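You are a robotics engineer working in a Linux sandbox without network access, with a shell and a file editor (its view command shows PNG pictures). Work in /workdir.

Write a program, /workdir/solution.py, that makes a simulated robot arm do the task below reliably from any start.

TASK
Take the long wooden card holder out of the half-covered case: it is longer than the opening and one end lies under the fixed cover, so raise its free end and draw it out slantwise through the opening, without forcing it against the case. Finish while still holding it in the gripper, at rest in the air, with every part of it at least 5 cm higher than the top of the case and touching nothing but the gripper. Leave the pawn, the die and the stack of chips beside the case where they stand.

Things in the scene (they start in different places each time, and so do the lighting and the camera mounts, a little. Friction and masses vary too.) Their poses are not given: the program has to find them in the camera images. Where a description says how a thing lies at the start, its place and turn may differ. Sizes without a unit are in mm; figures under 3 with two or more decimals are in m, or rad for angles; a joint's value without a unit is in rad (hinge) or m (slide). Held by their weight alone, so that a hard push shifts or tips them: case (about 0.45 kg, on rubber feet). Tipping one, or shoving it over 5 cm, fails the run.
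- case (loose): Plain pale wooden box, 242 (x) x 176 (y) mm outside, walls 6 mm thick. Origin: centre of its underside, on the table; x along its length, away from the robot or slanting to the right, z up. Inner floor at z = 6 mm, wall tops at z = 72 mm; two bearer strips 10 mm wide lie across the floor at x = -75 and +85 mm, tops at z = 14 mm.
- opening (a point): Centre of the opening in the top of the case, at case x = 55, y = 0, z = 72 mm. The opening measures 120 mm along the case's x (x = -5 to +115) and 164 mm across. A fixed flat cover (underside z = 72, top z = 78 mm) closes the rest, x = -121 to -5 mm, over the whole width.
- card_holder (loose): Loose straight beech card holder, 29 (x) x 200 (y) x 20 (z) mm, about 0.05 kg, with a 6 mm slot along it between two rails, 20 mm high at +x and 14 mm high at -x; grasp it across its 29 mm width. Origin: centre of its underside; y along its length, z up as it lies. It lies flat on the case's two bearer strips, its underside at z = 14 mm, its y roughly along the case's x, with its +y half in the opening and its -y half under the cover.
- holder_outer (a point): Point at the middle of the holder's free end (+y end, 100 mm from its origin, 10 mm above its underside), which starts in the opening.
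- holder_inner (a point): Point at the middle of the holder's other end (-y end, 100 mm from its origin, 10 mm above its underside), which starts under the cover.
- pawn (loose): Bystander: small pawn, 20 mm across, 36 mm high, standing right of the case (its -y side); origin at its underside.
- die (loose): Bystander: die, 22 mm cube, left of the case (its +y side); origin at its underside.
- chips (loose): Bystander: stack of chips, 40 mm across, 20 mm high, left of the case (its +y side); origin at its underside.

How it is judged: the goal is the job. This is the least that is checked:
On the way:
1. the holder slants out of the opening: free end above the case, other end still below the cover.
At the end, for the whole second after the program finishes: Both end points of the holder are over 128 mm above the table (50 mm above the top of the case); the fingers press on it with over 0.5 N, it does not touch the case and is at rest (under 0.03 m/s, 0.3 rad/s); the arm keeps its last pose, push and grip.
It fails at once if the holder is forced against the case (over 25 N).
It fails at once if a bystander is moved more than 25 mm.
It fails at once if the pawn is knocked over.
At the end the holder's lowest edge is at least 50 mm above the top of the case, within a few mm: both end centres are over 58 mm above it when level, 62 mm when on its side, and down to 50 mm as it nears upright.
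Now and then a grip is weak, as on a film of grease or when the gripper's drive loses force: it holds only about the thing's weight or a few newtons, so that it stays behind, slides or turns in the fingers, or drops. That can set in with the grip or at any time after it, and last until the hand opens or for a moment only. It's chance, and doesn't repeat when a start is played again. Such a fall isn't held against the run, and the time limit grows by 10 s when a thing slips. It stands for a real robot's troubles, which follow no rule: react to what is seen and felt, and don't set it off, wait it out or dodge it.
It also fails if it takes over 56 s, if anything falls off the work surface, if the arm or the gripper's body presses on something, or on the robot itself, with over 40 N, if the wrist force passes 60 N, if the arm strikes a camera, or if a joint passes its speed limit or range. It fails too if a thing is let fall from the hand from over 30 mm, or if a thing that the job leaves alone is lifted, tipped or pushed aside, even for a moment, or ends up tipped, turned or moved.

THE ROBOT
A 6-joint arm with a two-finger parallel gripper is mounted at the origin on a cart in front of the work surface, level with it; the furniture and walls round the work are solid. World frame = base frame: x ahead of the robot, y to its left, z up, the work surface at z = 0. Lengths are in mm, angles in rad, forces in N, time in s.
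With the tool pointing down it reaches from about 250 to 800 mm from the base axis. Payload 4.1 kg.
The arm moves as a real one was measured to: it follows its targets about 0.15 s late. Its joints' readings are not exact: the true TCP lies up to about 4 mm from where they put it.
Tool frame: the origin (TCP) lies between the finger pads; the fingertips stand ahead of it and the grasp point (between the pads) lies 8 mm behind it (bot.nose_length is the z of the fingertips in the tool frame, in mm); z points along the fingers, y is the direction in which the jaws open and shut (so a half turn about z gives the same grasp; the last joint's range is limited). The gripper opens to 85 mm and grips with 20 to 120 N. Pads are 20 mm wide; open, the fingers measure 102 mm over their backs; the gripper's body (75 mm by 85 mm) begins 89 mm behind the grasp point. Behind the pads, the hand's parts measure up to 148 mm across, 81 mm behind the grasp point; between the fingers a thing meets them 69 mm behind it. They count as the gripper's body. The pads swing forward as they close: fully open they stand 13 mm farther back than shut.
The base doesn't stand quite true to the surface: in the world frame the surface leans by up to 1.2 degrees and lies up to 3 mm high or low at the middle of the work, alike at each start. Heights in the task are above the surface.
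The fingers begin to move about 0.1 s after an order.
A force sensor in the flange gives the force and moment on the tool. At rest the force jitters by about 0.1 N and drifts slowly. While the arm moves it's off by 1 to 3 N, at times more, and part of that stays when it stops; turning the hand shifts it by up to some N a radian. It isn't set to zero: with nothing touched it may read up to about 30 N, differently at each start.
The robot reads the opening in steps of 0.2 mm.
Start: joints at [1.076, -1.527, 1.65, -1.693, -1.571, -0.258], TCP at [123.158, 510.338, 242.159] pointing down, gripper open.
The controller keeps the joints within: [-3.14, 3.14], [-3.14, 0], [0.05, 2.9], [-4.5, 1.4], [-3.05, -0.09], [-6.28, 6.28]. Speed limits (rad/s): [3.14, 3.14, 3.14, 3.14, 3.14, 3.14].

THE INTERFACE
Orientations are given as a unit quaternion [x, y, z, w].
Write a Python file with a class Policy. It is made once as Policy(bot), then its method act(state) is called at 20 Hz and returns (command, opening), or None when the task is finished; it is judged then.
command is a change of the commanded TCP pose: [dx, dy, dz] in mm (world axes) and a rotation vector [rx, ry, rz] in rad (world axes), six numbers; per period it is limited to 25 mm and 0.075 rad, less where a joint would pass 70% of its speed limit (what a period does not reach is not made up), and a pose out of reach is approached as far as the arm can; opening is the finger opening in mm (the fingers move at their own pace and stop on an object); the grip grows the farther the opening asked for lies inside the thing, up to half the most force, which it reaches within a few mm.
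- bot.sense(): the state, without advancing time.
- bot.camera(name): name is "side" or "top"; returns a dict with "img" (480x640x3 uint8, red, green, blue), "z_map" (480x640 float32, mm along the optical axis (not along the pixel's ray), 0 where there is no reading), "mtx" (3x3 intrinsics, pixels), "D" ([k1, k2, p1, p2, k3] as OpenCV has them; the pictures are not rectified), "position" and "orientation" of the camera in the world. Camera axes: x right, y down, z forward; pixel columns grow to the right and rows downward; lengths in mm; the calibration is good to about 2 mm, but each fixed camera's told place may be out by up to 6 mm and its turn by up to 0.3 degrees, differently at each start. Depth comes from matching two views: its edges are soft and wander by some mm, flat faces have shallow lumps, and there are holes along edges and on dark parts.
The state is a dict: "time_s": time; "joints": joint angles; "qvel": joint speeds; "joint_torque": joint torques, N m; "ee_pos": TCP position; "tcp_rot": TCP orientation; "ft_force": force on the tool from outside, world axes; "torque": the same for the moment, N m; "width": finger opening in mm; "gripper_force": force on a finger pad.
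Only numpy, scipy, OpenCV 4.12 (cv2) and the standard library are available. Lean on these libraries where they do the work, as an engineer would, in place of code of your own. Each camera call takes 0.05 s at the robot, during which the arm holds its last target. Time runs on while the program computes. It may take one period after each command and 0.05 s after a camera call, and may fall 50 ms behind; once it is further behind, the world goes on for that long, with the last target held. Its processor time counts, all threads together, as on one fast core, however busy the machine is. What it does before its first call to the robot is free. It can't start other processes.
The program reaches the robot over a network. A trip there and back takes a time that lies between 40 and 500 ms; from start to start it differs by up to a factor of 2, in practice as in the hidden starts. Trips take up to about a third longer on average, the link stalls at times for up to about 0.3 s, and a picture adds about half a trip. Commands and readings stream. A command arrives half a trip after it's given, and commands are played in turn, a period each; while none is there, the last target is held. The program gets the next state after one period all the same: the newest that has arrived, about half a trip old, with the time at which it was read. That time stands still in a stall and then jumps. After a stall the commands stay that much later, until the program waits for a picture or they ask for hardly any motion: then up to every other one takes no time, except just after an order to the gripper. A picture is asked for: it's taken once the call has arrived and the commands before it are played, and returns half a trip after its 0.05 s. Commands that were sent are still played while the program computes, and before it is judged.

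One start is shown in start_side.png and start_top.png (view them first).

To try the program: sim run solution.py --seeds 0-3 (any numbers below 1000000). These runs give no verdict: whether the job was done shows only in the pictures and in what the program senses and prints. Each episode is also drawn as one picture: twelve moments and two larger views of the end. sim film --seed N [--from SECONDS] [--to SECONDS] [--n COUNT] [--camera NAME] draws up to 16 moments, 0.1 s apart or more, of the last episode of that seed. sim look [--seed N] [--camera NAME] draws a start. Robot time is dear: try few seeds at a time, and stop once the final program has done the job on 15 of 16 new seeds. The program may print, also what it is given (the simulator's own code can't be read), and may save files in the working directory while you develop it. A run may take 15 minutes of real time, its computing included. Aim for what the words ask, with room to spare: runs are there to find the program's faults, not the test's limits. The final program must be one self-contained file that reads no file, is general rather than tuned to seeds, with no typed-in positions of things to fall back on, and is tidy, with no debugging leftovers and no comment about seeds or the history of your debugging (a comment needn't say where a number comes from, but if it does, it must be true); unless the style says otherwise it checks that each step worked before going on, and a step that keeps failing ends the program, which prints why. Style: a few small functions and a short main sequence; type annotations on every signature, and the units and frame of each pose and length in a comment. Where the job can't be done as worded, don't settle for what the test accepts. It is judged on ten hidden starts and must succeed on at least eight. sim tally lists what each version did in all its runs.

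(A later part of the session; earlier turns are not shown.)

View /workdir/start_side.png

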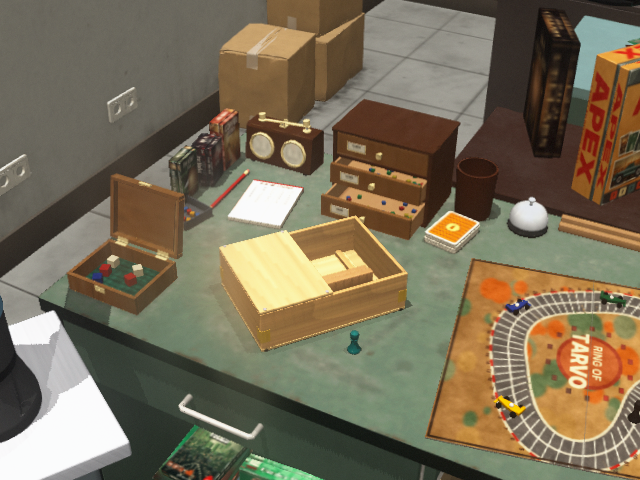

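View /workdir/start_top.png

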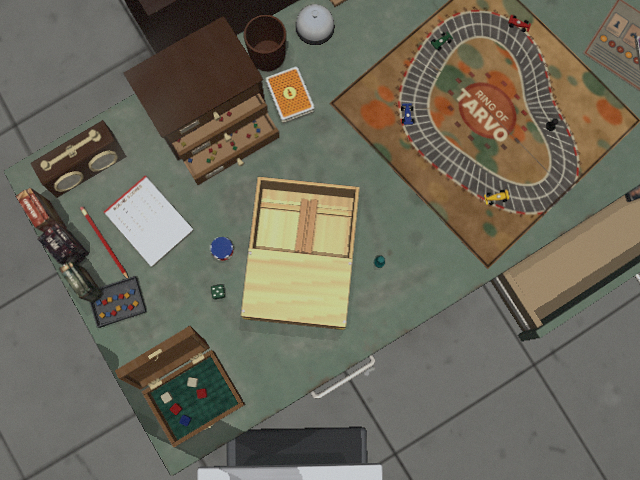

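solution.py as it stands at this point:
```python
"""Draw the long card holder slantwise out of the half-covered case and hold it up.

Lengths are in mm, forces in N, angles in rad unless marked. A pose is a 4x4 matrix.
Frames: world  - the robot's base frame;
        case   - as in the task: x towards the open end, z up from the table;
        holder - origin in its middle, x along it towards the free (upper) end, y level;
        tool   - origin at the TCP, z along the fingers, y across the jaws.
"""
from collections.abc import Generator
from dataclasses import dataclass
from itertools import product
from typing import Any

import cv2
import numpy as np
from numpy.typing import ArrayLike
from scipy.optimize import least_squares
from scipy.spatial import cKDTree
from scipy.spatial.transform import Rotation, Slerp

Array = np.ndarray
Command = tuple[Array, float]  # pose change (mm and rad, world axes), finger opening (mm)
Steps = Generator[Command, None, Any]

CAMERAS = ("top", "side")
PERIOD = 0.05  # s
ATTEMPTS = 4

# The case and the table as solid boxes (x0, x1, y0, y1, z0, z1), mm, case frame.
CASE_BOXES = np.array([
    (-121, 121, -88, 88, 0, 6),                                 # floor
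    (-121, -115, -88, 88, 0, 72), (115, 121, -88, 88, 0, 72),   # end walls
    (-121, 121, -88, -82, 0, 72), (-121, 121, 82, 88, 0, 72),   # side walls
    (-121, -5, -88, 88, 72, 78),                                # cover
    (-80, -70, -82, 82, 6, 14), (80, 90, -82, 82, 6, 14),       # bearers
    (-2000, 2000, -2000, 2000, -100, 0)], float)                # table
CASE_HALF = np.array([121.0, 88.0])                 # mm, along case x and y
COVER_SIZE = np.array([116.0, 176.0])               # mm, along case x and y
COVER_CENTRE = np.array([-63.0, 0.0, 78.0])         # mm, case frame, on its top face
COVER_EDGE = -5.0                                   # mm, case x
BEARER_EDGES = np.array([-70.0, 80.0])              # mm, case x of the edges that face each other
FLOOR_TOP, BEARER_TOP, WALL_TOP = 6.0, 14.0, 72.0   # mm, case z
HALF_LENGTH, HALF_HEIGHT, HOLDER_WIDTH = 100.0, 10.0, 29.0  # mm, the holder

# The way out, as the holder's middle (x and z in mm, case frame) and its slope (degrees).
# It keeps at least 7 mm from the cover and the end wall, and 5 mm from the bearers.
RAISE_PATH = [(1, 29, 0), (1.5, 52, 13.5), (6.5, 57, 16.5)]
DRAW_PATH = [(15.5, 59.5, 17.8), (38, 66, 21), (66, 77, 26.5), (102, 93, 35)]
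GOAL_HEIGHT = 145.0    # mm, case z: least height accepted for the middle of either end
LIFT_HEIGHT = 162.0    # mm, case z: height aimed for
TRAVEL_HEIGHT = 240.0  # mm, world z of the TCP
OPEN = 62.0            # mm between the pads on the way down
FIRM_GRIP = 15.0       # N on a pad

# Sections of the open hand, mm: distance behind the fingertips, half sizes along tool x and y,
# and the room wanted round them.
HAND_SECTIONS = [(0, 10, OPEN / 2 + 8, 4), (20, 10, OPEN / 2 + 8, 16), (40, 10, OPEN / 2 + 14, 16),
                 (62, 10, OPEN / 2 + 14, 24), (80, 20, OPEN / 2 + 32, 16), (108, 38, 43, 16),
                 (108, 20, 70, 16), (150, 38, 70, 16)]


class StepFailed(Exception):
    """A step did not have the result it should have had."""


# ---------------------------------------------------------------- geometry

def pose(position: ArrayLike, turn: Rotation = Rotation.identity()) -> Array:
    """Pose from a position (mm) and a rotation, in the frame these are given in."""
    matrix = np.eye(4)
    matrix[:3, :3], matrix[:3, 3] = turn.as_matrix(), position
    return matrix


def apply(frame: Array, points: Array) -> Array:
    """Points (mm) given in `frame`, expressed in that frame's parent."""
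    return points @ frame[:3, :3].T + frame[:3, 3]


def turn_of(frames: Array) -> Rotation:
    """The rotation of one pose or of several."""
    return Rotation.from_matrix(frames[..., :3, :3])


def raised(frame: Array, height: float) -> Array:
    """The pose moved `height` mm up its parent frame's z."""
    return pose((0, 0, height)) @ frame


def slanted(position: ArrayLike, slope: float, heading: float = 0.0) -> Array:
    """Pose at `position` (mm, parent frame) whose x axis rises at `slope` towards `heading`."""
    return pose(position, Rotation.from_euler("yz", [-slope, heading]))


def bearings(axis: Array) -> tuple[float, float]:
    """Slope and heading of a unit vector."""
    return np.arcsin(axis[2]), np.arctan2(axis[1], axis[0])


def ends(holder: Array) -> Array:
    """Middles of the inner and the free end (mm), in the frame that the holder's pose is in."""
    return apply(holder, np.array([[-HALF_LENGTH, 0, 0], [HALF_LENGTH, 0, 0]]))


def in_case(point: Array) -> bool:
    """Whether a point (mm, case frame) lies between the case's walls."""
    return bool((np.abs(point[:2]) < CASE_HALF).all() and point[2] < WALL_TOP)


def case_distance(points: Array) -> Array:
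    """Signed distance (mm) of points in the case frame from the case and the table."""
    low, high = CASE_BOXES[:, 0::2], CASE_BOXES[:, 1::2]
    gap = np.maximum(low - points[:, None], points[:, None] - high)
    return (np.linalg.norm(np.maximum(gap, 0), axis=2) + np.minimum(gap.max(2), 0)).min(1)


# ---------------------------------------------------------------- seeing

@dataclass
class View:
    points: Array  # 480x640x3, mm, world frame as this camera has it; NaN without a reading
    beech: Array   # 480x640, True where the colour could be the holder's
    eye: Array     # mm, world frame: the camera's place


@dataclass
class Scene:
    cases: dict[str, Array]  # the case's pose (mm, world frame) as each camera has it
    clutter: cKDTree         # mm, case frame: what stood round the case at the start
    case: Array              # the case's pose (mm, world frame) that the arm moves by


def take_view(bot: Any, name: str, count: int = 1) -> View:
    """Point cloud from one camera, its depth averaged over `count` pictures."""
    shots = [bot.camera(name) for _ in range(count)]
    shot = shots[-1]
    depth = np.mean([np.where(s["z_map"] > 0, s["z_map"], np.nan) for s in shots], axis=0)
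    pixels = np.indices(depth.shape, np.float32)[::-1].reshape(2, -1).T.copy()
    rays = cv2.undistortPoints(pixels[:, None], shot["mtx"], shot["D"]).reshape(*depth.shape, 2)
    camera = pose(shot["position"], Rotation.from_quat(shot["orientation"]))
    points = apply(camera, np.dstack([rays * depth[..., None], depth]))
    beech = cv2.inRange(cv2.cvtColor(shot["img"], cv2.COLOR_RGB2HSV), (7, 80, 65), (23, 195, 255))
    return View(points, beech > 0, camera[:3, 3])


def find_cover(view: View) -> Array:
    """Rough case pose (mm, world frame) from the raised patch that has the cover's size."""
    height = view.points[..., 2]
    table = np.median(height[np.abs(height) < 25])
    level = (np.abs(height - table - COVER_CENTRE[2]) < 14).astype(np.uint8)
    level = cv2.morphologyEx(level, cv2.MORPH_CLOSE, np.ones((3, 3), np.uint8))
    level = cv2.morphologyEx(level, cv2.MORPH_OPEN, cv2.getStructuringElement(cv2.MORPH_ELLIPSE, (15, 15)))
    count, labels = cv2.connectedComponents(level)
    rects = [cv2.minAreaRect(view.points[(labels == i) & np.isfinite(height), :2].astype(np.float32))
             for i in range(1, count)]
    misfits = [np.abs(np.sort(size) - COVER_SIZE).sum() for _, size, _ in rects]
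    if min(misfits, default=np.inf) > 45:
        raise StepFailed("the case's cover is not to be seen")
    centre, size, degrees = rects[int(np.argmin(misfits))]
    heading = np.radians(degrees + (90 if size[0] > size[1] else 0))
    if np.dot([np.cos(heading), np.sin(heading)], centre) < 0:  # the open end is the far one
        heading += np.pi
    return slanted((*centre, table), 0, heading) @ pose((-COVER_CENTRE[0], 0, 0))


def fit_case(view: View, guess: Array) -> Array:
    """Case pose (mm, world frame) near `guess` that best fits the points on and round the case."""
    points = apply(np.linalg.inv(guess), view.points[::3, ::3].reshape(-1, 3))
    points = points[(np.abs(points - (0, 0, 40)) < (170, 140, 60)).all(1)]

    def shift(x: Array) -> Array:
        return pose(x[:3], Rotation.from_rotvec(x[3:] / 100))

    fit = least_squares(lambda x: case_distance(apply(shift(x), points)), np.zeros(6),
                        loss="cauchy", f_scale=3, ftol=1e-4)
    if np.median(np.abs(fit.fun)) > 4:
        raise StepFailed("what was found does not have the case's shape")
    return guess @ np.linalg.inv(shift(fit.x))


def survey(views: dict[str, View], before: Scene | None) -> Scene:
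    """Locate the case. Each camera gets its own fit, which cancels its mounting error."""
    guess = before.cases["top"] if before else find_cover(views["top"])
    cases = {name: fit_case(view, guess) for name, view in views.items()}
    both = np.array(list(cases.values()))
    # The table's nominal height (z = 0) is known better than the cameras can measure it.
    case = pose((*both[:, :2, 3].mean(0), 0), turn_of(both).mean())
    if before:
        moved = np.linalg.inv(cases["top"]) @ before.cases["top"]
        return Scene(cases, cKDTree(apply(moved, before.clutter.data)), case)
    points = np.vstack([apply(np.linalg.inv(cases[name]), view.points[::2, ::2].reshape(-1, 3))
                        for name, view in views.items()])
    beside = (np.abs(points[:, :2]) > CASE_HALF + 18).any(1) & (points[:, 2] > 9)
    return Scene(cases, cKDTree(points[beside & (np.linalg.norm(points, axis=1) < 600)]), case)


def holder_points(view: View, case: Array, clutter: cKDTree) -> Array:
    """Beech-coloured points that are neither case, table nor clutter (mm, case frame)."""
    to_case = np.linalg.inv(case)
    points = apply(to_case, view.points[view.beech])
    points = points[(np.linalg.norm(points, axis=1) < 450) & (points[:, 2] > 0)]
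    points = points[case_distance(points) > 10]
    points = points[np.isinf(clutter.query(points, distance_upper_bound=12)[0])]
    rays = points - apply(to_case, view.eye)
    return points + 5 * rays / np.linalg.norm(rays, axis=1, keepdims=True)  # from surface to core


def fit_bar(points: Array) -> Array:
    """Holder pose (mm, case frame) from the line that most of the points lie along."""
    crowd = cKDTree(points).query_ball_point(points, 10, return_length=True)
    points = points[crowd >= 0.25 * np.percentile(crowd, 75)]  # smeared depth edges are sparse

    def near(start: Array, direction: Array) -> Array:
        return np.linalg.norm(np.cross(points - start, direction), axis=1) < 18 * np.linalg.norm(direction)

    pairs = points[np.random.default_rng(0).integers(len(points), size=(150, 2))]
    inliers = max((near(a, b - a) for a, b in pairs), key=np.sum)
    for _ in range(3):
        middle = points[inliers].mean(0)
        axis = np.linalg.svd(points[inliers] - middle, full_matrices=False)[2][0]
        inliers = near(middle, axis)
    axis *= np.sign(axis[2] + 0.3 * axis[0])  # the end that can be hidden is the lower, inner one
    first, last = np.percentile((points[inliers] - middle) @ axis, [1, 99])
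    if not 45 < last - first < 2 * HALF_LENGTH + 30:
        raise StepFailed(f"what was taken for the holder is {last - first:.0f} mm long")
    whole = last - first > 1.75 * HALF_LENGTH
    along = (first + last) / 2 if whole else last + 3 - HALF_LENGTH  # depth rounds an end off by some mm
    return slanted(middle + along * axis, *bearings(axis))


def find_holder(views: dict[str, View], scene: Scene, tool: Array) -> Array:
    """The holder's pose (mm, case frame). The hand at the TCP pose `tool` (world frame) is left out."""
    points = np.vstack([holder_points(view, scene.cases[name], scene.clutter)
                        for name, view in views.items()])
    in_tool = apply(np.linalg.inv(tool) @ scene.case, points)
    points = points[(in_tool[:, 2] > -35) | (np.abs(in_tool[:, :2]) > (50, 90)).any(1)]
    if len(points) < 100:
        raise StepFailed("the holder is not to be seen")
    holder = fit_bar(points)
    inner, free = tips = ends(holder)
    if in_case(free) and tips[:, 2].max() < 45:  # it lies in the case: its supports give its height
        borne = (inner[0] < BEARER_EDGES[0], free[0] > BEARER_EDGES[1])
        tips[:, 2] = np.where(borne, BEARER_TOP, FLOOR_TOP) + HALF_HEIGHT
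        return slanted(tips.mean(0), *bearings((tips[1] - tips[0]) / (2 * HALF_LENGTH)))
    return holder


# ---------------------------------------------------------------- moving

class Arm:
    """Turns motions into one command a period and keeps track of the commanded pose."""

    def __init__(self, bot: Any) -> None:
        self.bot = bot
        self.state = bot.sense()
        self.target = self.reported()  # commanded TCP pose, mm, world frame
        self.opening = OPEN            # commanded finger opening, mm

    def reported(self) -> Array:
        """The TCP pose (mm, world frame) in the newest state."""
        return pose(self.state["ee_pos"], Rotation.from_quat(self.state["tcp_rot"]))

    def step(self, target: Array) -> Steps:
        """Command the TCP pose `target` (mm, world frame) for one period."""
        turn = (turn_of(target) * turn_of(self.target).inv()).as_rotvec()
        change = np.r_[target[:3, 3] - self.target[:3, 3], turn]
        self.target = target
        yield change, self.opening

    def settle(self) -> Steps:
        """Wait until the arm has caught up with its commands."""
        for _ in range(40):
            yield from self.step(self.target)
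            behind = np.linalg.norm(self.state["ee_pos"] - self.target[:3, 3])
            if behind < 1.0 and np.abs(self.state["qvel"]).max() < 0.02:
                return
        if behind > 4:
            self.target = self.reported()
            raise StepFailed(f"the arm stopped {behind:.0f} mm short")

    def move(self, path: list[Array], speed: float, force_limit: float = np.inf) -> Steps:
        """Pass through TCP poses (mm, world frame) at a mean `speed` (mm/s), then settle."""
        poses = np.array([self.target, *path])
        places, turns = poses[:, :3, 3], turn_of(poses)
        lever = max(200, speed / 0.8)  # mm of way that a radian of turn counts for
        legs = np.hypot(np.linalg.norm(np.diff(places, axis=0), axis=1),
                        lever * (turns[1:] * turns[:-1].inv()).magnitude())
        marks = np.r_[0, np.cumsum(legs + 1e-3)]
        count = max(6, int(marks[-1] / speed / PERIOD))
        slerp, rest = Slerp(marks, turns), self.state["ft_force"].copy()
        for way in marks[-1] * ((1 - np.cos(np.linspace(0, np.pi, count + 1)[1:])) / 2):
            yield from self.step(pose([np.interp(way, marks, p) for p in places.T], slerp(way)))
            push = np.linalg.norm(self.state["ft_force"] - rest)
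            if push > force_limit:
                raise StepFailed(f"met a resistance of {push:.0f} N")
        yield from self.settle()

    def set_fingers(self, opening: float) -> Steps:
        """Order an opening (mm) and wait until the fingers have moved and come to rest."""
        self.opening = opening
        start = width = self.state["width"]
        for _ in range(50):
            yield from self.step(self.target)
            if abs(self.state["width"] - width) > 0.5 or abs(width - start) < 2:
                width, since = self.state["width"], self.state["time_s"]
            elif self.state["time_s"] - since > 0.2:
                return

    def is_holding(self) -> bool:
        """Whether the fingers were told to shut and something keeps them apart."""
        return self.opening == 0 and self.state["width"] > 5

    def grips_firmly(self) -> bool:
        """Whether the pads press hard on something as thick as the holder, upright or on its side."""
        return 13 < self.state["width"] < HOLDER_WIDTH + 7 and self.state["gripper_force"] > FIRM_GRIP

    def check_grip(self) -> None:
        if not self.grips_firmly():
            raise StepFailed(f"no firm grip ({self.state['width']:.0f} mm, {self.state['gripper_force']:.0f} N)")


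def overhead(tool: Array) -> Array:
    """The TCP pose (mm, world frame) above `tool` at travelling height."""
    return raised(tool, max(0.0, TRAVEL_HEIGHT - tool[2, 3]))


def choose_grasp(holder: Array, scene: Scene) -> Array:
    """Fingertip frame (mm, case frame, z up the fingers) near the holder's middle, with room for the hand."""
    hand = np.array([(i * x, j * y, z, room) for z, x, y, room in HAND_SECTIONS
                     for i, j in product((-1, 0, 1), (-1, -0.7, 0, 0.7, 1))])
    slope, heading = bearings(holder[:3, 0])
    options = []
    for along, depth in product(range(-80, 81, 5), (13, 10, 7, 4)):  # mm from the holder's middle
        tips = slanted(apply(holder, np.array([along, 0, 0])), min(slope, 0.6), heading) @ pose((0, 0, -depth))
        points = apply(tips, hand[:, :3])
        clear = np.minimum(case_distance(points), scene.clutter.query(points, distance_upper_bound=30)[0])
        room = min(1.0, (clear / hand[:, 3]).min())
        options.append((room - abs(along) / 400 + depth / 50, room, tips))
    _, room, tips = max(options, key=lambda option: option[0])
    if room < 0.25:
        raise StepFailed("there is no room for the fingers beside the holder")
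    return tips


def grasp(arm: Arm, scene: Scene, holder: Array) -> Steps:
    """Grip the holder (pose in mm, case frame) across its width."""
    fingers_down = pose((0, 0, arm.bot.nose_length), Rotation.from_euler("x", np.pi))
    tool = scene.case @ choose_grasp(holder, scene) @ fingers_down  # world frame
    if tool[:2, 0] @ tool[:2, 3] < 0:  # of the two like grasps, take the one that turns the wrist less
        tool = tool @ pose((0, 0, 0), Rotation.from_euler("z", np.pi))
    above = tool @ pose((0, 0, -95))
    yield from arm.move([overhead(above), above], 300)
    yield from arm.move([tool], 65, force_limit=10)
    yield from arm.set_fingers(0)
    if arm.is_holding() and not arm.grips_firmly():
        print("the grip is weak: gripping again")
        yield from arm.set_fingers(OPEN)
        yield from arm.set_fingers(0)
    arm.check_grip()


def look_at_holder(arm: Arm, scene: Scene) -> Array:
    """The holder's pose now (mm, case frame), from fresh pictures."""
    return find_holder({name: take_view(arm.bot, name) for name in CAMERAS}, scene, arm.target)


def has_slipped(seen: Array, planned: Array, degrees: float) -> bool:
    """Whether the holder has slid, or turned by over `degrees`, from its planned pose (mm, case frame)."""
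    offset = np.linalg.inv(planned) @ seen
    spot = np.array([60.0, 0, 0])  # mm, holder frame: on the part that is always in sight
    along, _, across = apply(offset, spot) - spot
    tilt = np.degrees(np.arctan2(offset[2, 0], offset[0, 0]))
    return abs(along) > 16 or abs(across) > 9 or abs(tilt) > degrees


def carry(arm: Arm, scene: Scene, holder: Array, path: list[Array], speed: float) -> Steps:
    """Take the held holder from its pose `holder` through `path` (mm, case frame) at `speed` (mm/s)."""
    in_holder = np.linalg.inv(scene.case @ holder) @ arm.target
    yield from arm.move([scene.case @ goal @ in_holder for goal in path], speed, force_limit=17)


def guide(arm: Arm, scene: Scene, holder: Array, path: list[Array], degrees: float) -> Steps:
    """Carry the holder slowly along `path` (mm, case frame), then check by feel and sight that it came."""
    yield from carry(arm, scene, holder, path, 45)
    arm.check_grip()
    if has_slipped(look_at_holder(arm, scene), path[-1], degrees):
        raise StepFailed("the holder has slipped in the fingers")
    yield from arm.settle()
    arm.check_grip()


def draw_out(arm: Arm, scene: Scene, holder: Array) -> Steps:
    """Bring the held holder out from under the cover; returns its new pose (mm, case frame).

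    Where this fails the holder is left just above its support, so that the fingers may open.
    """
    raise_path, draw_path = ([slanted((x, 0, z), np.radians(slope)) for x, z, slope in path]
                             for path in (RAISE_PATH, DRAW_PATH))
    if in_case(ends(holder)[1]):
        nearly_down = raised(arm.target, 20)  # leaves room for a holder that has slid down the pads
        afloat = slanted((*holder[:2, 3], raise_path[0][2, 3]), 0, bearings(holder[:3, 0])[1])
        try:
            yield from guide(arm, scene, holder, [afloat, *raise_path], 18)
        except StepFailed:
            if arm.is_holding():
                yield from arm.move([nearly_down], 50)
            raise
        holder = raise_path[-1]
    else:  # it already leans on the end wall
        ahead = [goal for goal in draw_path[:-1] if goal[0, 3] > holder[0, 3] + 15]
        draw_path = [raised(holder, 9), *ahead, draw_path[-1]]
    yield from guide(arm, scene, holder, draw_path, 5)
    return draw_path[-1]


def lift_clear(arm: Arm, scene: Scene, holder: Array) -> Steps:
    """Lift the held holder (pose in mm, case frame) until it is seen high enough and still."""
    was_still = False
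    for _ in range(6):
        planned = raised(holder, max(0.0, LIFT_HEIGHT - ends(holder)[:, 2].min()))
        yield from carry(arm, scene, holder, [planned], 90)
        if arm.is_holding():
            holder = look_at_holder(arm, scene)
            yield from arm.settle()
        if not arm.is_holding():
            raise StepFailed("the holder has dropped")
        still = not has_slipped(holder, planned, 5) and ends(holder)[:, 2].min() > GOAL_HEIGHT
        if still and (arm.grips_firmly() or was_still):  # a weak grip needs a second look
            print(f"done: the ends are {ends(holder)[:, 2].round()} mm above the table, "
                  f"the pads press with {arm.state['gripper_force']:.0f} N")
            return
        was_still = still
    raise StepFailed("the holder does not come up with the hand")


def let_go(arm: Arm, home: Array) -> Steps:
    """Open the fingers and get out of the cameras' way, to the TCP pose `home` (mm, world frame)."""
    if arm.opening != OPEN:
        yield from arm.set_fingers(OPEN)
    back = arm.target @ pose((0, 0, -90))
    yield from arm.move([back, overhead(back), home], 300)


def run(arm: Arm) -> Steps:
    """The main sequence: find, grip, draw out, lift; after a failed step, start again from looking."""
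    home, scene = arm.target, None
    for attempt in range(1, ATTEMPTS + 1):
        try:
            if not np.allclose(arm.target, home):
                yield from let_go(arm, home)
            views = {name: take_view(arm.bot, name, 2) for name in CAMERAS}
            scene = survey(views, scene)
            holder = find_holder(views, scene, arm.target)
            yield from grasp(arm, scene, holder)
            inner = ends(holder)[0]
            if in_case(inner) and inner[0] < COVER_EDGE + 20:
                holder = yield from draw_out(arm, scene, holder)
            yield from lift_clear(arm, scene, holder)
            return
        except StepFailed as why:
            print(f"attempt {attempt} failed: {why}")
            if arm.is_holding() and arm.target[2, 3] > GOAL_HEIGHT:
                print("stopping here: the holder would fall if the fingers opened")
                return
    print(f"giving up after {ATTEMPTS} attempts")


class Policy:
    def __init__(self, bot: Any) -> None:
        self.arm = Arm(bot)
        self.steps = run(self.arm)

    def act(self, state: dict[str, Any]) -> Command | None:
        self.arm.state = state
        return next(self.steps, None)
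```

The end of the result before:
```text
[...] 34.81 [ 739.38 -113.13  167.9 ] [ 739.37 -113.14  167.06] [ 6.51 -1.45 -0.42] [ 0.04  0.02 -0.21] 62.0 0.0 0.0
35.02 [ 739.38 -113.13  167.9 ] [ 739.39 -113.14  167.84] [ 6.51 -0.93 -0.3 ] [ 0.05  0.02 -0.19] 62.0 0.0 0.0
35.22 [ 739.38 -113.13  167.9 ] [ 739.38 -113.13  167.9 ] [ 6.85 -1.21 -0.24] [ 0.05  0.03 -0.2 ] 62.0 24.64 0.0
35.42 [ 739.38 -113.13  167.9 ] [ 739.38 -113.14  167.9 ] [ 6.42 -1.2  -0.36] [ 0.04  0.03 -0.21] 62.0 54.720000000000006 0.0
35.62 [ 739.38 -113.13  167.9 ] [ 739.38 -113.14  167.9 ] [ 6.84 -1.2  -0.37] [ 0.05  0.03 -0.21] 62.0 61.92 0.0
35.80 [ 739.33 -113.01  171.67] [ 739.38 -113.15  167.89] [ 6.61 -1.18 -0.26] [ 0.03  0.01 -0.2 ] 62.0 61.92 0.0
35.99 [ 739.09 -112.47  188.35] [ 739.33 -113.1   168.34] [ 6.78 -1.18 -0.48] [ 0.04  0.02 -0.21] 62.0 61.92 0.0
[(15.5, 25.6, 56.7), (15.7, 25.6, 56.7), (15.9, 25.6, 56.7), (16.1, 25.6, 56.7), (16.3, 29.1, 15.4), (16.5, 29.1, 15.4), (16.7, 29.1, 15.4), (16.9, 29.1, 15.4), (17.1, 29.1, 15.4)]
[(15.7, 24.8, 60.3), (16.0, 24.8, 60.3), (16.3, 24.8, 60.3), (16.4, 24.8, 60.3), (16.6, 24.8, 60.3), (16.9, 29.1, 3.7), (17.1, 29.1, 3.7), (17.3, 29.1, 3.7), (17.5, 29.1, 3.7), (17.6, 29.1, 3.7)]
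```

```bash
cd /workdir; cat > dev/piv.py <<'E'

def meddle(s,st,r):
    d=s.__dict__;o=s.arm.opening
    if 't0' not in d and o==0 and s.arm.target[2,3]>135: s.t0=st['time_s'];s.op=29.0;print('FAULT at',s.t0)
    if 't0' in d and o>0: s.over=1
    if 't0' in d and 'over' not in d:
        if st['time_s']-s.t0>.4 and st.get('true_f',0)>1.5 and s.op<29.45:s.op+=.03
        return r[0],s.op
    return r
Policy.meddle=meddle
GREASE=1
E
cat solution.py dev/hook.py dev/fault.py dev/piv.py > dev/f7.py; sim run dev/f7.py --seeds 16,19
```

```text
seed 16: ran (32.32 s, 0.63 s of it while the program computed)
  peaks (forces smoothed over 0.04 s; joint_speed as a share of its limit): {'wrist_N': 8.39, 'joint_speed': 0.3}
  printed:
    t=0.0 holder [-92.  -19.   24.  107.7  -8.3  24. ] casez 0.0 w 85.4 f 0.0
       grasp [ 32.9 -12.3  11. ]
    t=11.0 holder [-90.3 -20.5  29.5 102.6  -1.4  78.5] casez 0.0 w 24.2 f 65.7
       slip? [-1.5 -5.2 -5.1] -2.3
    t=14.9 holder [ 20.4 -10.1  25.1 182.9  -3.2 141.4] casez 0.0 w 24.2 f 65.7
       slip? [-5.9 -4.6 -7.2] 0.6
    FAULT at 16.1083
    t=17.6 holder [-71.6  -9.9  15.2 117.5  -3.2  80. ] casez 0.0 w 29.1 f 60.0
       slip? [-165.6   -4.5 -112. ] -16.1
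    t=20.5 holder [-71.1  -7.6  15.9 117.8  -4.3  81.6] casez 0.0 w 29.1 f 60.0
       slip? [ -46.9   -0.5 -137.7] 0.2
    t=23.3 holder [-68.1  -6.8  13.  118.5  -3.8  84.8] casez 0.0 w 29.1 f 60.0
       slip? [ -46.1    0.5 -136.4] 1.9
    t=26.4 holder [-68.5  -5.2  13.4 119.2  -5.   82.4] casez 0.0 w 29.1 f 60.0
       slip? [ -53.8   -0.6 -141. ] -0.9
    attempt 1 failed: the arm stopped 102 mm short
    stopping here: the holder would fall if the fingers opened
    /workdir/data/r1799220440823989098.pkl
seed 19: ran (31.71 s, 0.85 s of it while the program computed)
  peaks (forces smoothed over 0.04 s; joint_speed as a share of its limit): {'wrist_N': 8.62, 'joint_speed': 0.34}
  printed:
    t=0.0 holder [-96.    8.2  24.  103.9  10.3  24. ] casez 0.0 w 85.4 f 0.0
       grasp [33.9  9.6 11. ]
    t=10.0 holder [-89.1 -14.7  42.4 105.6  12.   79.3] casez 0.0 w 24.6 f 60.4
       slip? [ 1.9  6.6 -2.8] -5.8
    t=13.7 holder [ 14.7   1.8  27.2 178.8   8.5 141.4] casez 0.0 w 24.6 f 60.4
       slip? [-9.3  7.1 -4.3] -0.2
    FAULT at 14.6667
    t=16.2 holder [ 89.    3.8  16.2 149.5   7.7 206.7] casez 0.0 w 29.0 f 60.0
       slip? [-60.1   6.9 -61.9] 37.4
    t=18.8 holder [ 87.5   2.3  15.  150.3   6.1 204.9] casez 0.0 w 29.0 f 60.0
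       slip? [-140.5   -1.6  -45. ] -0.7
    t=21.4 holder [ 87.    1.   14.8 148.8   4.9 205. ] casez 0.0 w 29.0 f 60.0
       slip? [-139.9   -1.1  -45. ] 0.3
    t=24.1 holder [ 88.1   1.4  16.6 148.4   7.2 207.2] casez 0.0 w 29.0 f 60.0
       slip? [-137.9    1.9  -44.9] 0.4
    attempt 1 failed: the arm stopped 100 mm short
    stopping here: the holder would fall if the fingers opened
    /workdir/data/r1799220437702771574.pkl
seed 16 drawn, picture: /workdir/pics/film_32_16.png
seed 19 drawn, picture: /workdir/pics/film_32_19.png
2 run
```

```bash
cd /workdir; python3 - <<'E'
s=open('solution.py').read()
def rep(a,b):
    global s
    assert a in s,a
    s=s.replace(a,b)
rep('''        """Whether the fingers were told to shut and something keeps them apart."""
        return self.opening == 0 and self.state["width"] > 5
''','''        """Whether the fingers were told to shut and press on something, however weakly."""
        return self.opening == 0 and self.state["width"] > 5 and self.state["gripper_force"] > 0.1
''')
rep('''        planned = raised(holder, max(0.0, LIFT_HEIGHT - ends(holder)[:, 2].min()))
''','''        headroom = LIFT_HEIGHT + 2 * HALF_LENGTH - arm.target[2, 3]  # enough even if it hangs by its end
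        planned = raised(holder, np.clip(LIFT_HEIGHT - ends(holder)[:, 2].min(), 0, headroom))
''')
rep('''    def check_grip(self) -> None:
''','''    def check_grip(self) -> None:
        """Fail the step unless the grip is firm."""
''')
open('solution.py','w').write(s)
E
sed -i "s/st.get('true_f',0)/st['gripper_force']/; s/GREASE=1/GREASE=0/" dev/piv.py; cat solution.py dev/hook.py dev/fault.py dev/piv.py > dev/f7.py; sim run dev/f7.py --seeds 19-20
```

```text
seed 19: ran (32.82 s, 1.03 s of it while the program computed)
  peaks (forces smoothed over 0.04 s; joint_speed as a share of its limit): {'wrist_N': 8.6, 'joint_speed': 0.26}
  printed:
    t=0.0 holder [-96.    8.2  24.  103.9  10.3  24. ] casez 0.0 w 85.4 f 0.0
       grasp [33.9  9.6 11. ]
    t=10.2 holder [-89.2  -9.8  37.5 105.4  10.3  78.8] casez 0.0 w 24.6 f 60.4
       slip? [ 1.4  6.2 -4. ] -4.5
    t=13.8 holder [ 17.9   2.1  27.2 180.6   9.1 143.4] casez 0.0 w 24.6 f 60.4
       slip? [-6.7  7.7 -4.2] 0.5
    FAULT at 14.7917
    attempt 1 failed: the holder has dropped
    t=21.1 holder [ 87.9   4.7  15.  148.4   7.  205.6] casez 0.0 w 61.9 f 0.0
       grasp [125.5   6.2  99.6]
    t=30.7 holder [ 86.4   3.6 161.8 151.4  19.1 350.3] casez 0.0 w 25.1 f 60.9
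       slip? [-1.   9.4 -2.9] -1.5
    done: the ends are [162. 350.] mm above the table, the pads press with 61 N
    /workdir/data/r1799220507202122639.pkl
seed 20: ran (44.39 s, 1.21 s of it while the program computed)
  peaks (forces smoothed over 0.04 s; joint_speed as a share of its limit): {'wrist_N': 8.98, 'joint_speed': 0.68}
  printed:
    t=0.0 holder [-92.4 -16.7  24.  107.3  -5.5  24. ] casez 0.0 w 85.4 f 0.0
       grasp [32.4 -9.7 11. ]
    t=10.3 holder [-96.  -14.4  40.7 100.4  -1.3  75.8] casez 0.0 w 24.8 f 60.2
       slip? [-4.2 -3.9 -4.2] -6.4
    t=14.0 holder [ 15.3  -2.6  27.1 178.9  -3.  142.2] casez 0.0 w 24.8 f 60.2
       slip? [-8.8 -2.9 -3.9] 0.1
    FAULT at 15.0083
    attempt 1 failed: the holder has dropped
    t=21.1 holder [150.   31.7  12.3 346.6  68.2  11.3] casez 0.0 w 61.9 f 0.0
       grasp [292.5  58.2   4.6]
    attempt 2 failed: the arm stopped 16 mm short
    attempt 3 failed: the arm stopped 7 mm short
    t=35.6 holder [151.4  32.   12.4 349.1  62.   11.7] casez 0.0 w 61.9 f 0.0
       grasp [289.8  53.    4.9]
    attempt 4 failed: the arm stopped 14 mm short
    giving up after 4 attempts
    /workdir/data/r1799220515764281521.pkl
seed 19 drawn, picture: /workdir/pics/film_34_19.png
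seed 20 drawn, picture: /workdir/pics/film_34_20.png
2 run
```

```bash
cd /workdir; python3 - <<'E'
s=open('solution.py').read()
def rep(a,b):
    global s
    assert a in s,a
    s=s.replace(a,b)
rep('''        points = apply(tips, hand[:, :3])
''','''        if np.linalg.norm((scene.case @ tips)[:2, 3]) > REACH:
            continue
        points = apply(tips, hand[:, :3])
''')
rep('''max(options, key=lambda option: option[0])''','''max(options, key=lambda option: option[0], default=(0, 0, None))''')
rep("there is no room for the fingers beside the holder","no part of the holder is in reach with room for the fingers")
rep("OPEN = 62.0 ","REACH = 770.0          # mm from the base axis, world frame\nOPEN = 62.0 ")
open('solution.py','w').write(s)
E
cat solution.py dev/hook.py dev/fault.py dev/piv.py > dev/f7.py; sim run dev/f7.py --seeds 20; python3 - <<'E'
import pickle,sys,numpy as np
sys.path[:0]=['.'];import solution as S
from scipy.spatial import cKDTree
e=pickle.load(open('data/r1799220515764281521.pkl','rb'))['fh'][3];sc=S.Scene(e['cases'],cKDTree(e['clutter']),e['case'])
g=S.choose_grasp(e['H'],sc);print(g[:3,3],(e['case']@g)[:3,3])
E
```

```text
seed 20: ran (34.03 s, 1.38 s of it while the program computed)
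  peaks (forces smoothed over 0.04 s; joint_speed as a share of its limit): {'wrist_N': 8.98, 'joint_speed': 0.27}
  printed:
    t=0.0 holder [-92.4 -16.7  24.  107.3  -5.5  24. ] casez 0.0 w 85.4 f 0.0
       grasp [32.4 -9.7 11. ]
    t=10.4 holder [-96.1  -7.5  39.2 100.3  -3.9  76.7] casez 0.0 w 24.8 f 60.2
       slip? [-4.2 -4.6 -3.8] -5.7
    t=14.1 holder [ 16.3  -1.7  25.  178.7  -4.2 141.6] casez 0.0 w 24.8 f 60.2
       slip? [-9.3 -3.7 -4.7] 0.7
    FAULT at 15.275
    attempt 1 failed: the holder has dropped
    t=21.3 holder [151.2  57.4  10.4 349.1  28.1  12.6] casez 0.0 w 61.9 f 0.0
       grasp [176.   53.7   6.7]
    t=32.0 holder [150.4  53.6 158.7 348.9  28.8 160. ] casez 0.0 w 23.5 f 62.0
       slip? [-0.3 -0.2 -4. ] -0.3
    done: the ends are [159. 160.] mm above the table, the pads press with 62 N
    /workdir/data/r1799220631903459315.pkl
seed 20 drawn, picture: /workdir/pics/film_35_20.png
1 run
[194.17994171  39.92496352   5.06951945] [746.08721167 -76.82247726   5.87008617]
```

```bash
cd /workdir; sim run solution.py --seeds 100-107
```

```text
seed 100: ran (19.86 s, 0.8 s of it while the program computed)
  peaks (forces smoothed over 0.04 s; joint_speed as a share of its limit): {'wrist_N': 9.23, 'joint_speed': 0.28}
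  printed:
    the grip is weak: gripping again
    done: the ends are [163. 273.] mm above the table, the pads press with 60 N
seed 101: ran (19.35 s, 0.42 s of it while the program computed)
  peaks (forces smoothed over 0.04 s; joint_speed as a share of its limit): {'wrist_N': 8.16, 'joint_speed': 0.31}
  printed:
    done: the ends are [160. 273.] mm above the table, the pads press with 59 N
seed 102: ran (19.57 s, 0.78 s of it while the program computed)
  peaks (forces smoothed over 0.04 s; joint_speed as a share of its limit): {'wrist_N': 8.56, 'joint_speed': 0.25}
  printed:
    done: the ends are [161. 274.] mm above the table, the pads press with 60 N
seed 103: ran (18.01 s, 0.62 s of it while the program computed)
  peaks (forces smoothed over 0.04 s; joint_speed as a share of its limit): {'wrist_N': 9.2, 'joint_speed': 0.3}
  printed:
    done: the ends are [165. 275.] mm above the table, the pads press with 60 N
seed 104: ran (18.77 s, 0.79 s of it while the program computed)
  peaks (forces smoothed over 0.04 s; joint_speed as a share of its limit): {'wrist_N': 9.55, 'joint_speed': 0.27}
  printed:
    done: the ends are [167. 275.] mm above the table, the pads press with 60 N
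seed 105: ran (18.97 s, 0.68 s of it while the program computed)
  peaks (forces smoothed over 0.04 s; joint_speed as a share of its limit): {'wrist_N': 10.3, 'joint_speed': 0.25}
  printed:
    done: the ends are [161. 274.] mm above the table, the pads press with 60 N
seed 106: ran (36.11 s, 1.14 s of it while the program computed)
  peaks (forces smoothed over 0.04 s; joint_speed as a share of its limit): {'wrist_N': 8.68, 'joint_speed': 0.27}
  printed:
    attempt 1 failed: no firm grip (29 mm, 4 N)
    done: the ends are [163. 274.] mm above the table, the pads press with 60 N
seed 107: ran (18.16 s, 0.63 s of it while the program computed)
  peaks (forces smoothed over 0.04 s; joint_speed as a share of its limit): {'wrist_N': 9.59, 'joint_speed': 0.28}
  printed:
    done: the ends are [156. 272.] mm above the table, the pads press with 65 N
seed 100 drawn, picture: /workdir/pics/film_43_100.png
seed 101 drawn, picture: /workdir/pics/film_43_101.png
seed 102 drawn, picture: /workdir/pics/film_43_102.png
seed 103 drawn, picture: /workdir/pics/film_43_103.png
seed 104 drawn, picture: /workdir/pics/film_43_104.png
seed 105 drawn, picture: /workdir/pics/film_43_105.png
seed 106 drawn, picture: /workdir/pics/film_43_106.png
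seed 107 drawn, picture: /workdir/pics/film_43_107.png
8 run
```

```bash
cd /workdir; sim run solution.py --seeds 108-115; python3 - <<'E'
import cv2,glob,numpy as np
for k,r in(('a',range(100,108)),('b',range(108,116))):
    t=[]
    for s in r:
        im=cv2.imread(sorted(glob.glob(f'pics/film_*_{s}.png'))[-1])
        t.append(np.hstack([cv2.resize(im[60:190,70:230],(400,325)),im[675+60:675+385,600+140:600+540]]))
    cv2.imwrite(f'pics/{k}.png',np.vstack([np.hstack(t[i:i+2]) for i in range(0,8,2)]))
E
sim tally | tail -8
```

View /workdir/pics/a.png

View /workdir/pics/b.png

```text
seed 108: ran (18.27 s, 0.54 s of it while the program computed)
  peaks (forces smoothed over 0.04 s; joint_speed as a share of its limit): {'wrist_N': 8.21, 'joint_speed': 0.26}
  printed:
    done: the ends are [156. 269.] mm above the table, the pads press with 60 N
seed 109: ran (19.62 s, 0.79 s of it while the program computed)
  peaks (forces smoothed over 0.04 s; joint_speed as a share of its limit): {'wrist_N': 8.83, 'joint_speed': 0.28}
  printed:
    done: the ends are [164. 272.] mm above the table, the pads press with 60 N
seed 110: ran (18.88 s, 0.79 s of it while the program computed)
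  peaks (forces smoothed over 0.04 s; joint_speed as a share of its limit): {'wrist_N': 8.54, 'joint_speed': 0.25}
  printed:
    done: the ends are [157. 275.] mm above the table, the pads press with 66 N
seed 111: ran (20.26 s, 0.96 s of it while the program computed)
  peaks (forces smoothed over 0.04 s; joint_speed as a share of its limit): {'wrist_N': 9.27, 'joint_speed': 0.31}
  printed:
    done: the ends are [160. 272.] mm above the table, the pads press with 60 N
seed 112: ran (18.62 s, 0.84 s of it while the program computed)
  peaks (forces smoothed over 0.04 s; joint_speed as a share of its limit): {'wrist_N': 8.86, 'joint_speed': 0.28}
  printed:
    done: the ends are [161. 274.] mm above the table, the pads press with 60 N
seed 113: ran (19.38 s, 0.81 s of it while the program computed)
  peaks (forces smoothed over 0.04 s; joint_speed as a share of its limit): {'wrist_N': 9.4, 'joint_speed': 0.28}
  printed:
    done: the ends are [161. 271.] mm above the table, the pads press with 60 N
seed 114: ran (19.62 s, 0.86 s of it while the program computed)
  peaks (forces smoothed over 0.04 s; joint_speed as a share of its limit): {'wrist_N': 9.46, 'joint_speed': 0.25}
  printed:
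    done: the ends are [163. 275.] mm above the table, the pads press with 60 N
seed 115: ran (18.7 s, 0.72 s of it while the program computed)
  peaks (forces smoothed over 0.04 s; joint_speed as a share of its limit): {'wrist_N': 9.05, 'joint_speed': 0.28}
  printed:
    done: the ends are [158. 272.] mm above the table, the pads press with 60 N
seed 108 drawn, picture: /workdir/pics/film_51_108.png
seed 109 drawn, picture: /workdir/pics/film_51_109.png
seed 110 drawn, picture: /workdir/pics/film_51_110.png
seed 111 drawn, picture: /workdir/pics/film_51_111.png
seed 112 drawn, picture: /workdir/pics/film_51_112.png
seed 113 drawn, picture: /workdir/pics/film_51_113.png
seed 114 drawn, picture: /workdir/pics/film_51_114.png
seed 115 drawn, picture: /workdir/pics/film_51_115.png
8 run
version 10, dev/f3.py: 4 runs, on seeds 11-14; peak wrist force 10 N, highest fall 91 mm, largest shift of a thing to be left alone 0 mm
version 11, dev/f4.py: 2 runs, on seeds 15-16; peak wrist force 8 N, highest fall 0 mm, largest shift of a thing to be left alone 0 mm
version 12, dev/f5.py: 1 runs, on seeds 17; peak wrist force 9 N, highest fall 29 mm, largest shift of a thing to be left alone 0 mm
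version 13, dev/f6.py: 1 runs, on seeds 18; peak wrist force 9 N, highest fall 173 mm, largest shift of a thing to be left alone 0 mm
version 14, dev/f7.py: 2 runs, on seeds 16,19; peak wrist force 9 N, highest fall 20 mm, largest shift of a thing to be left alone 0 mm
version 15, dev/f7.py: 2 runs, on seeds 19-20; peak wrist force 9 N, highest fall 47 mm, largest shift of a thing to be left alone 0 mm
version 16, dev/f7.py: 1 runs, on seeds 20; peak wrist force 9 N, highest fall 49 mm, largest shift of a thing to be left alone 0 mm
version 17, solution.py as it stands: 16 runs, on seeds 100-115; peak wrist force 10 N, highest fall 4 mm, largest shift of a thing to be left alone 0 mm
```

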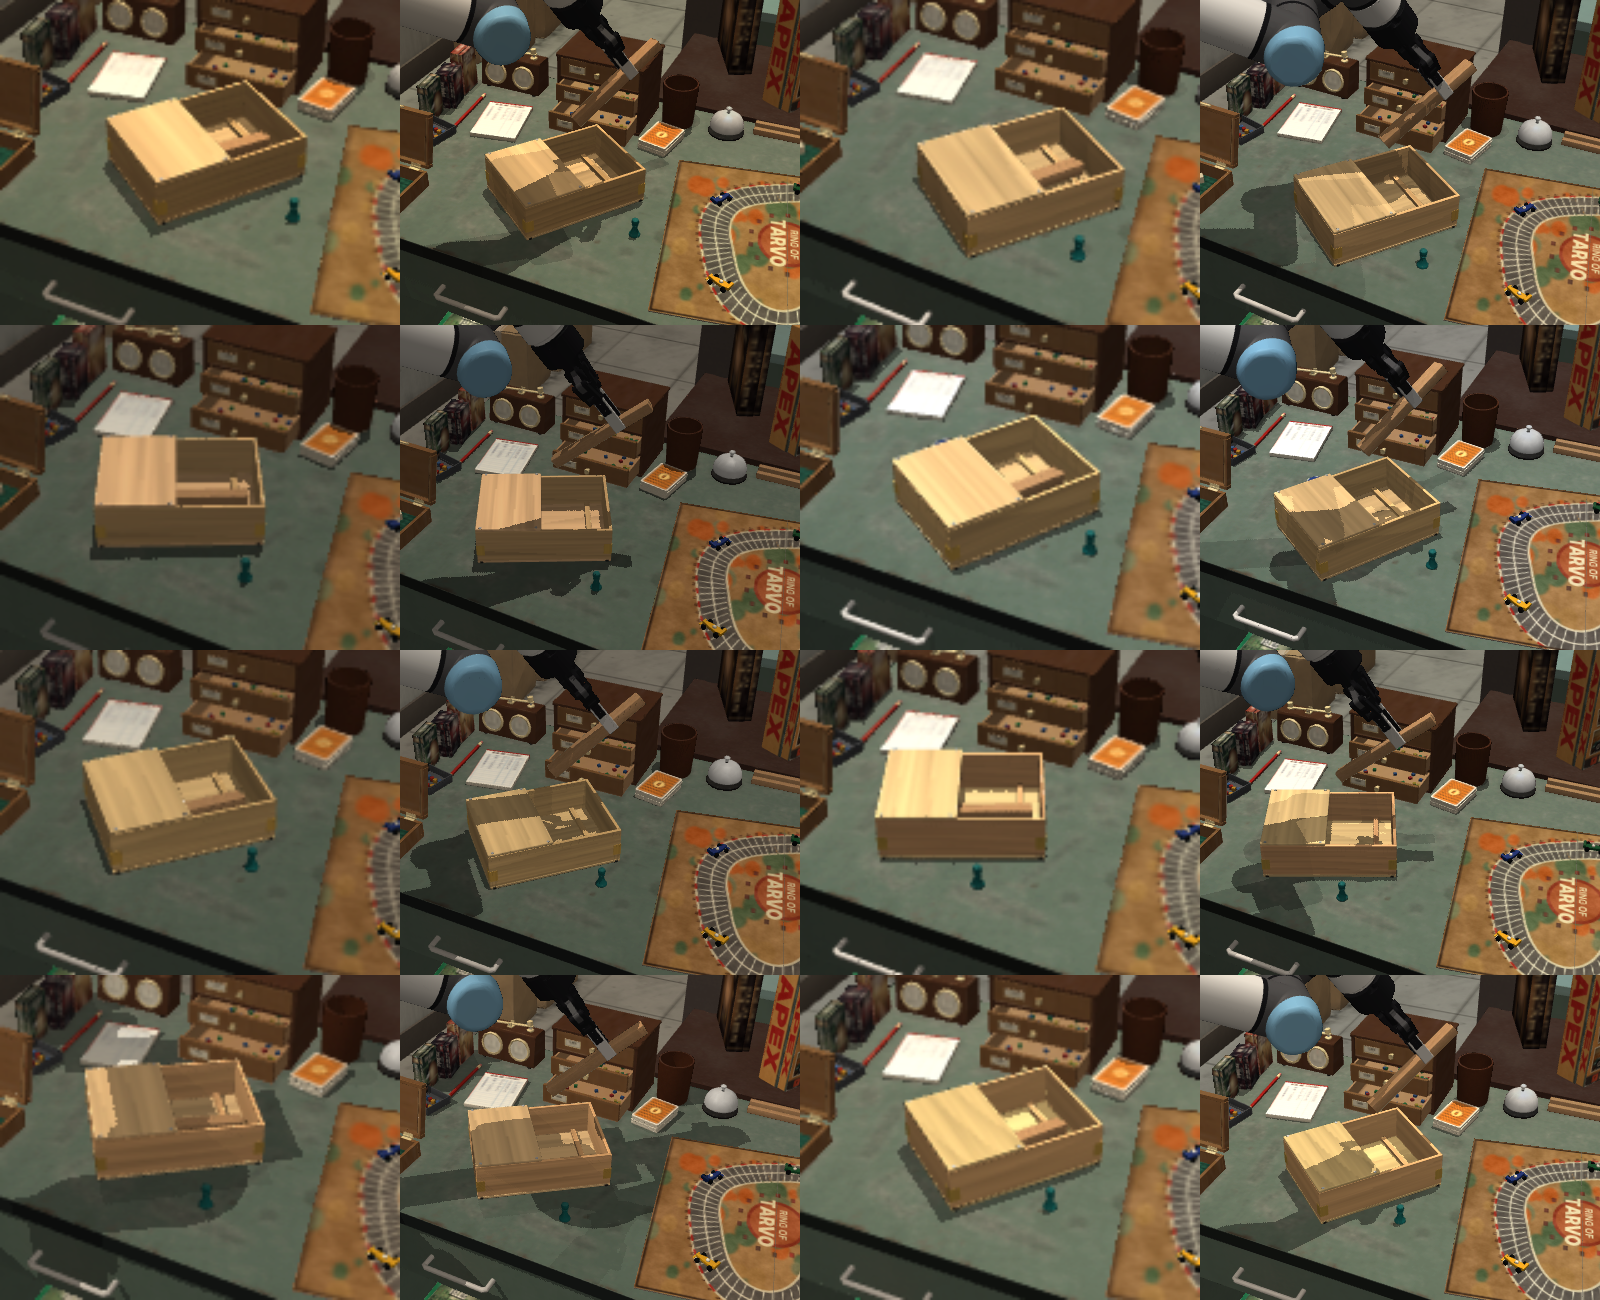

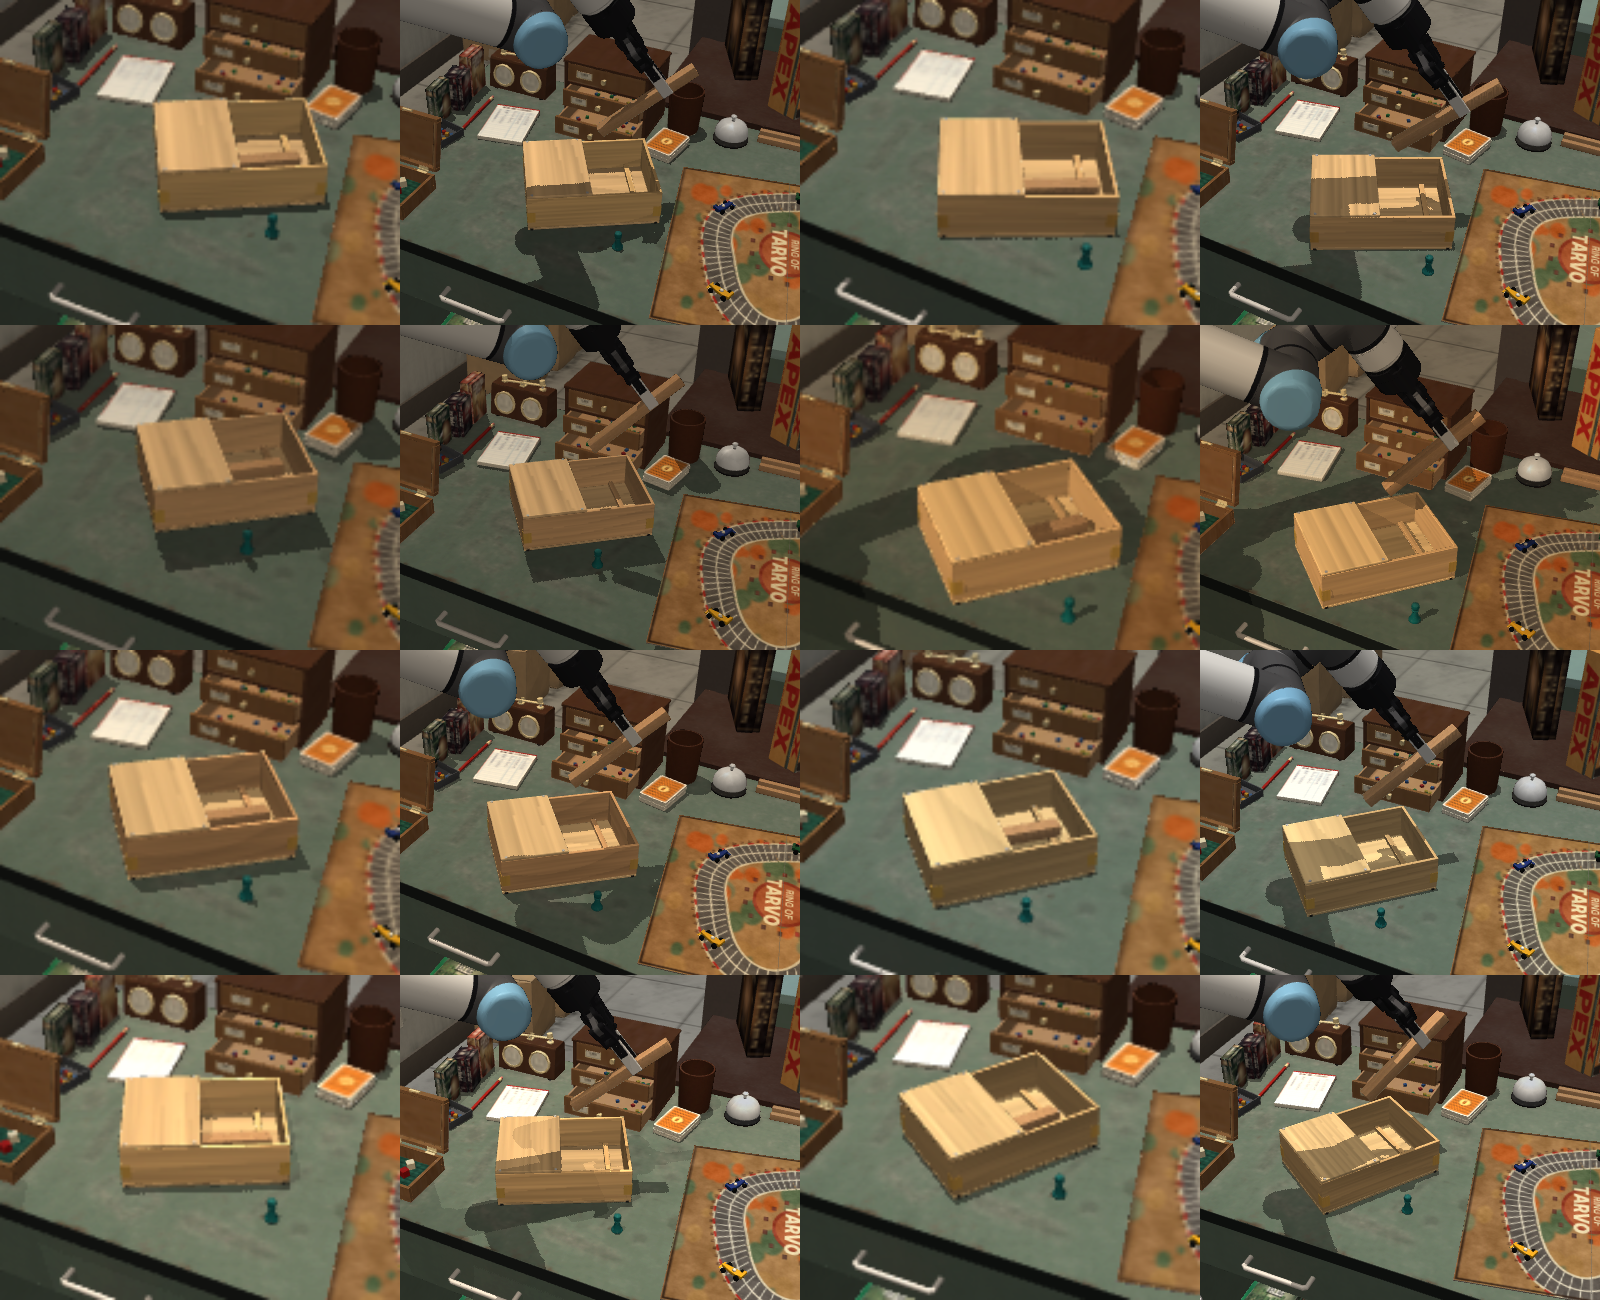

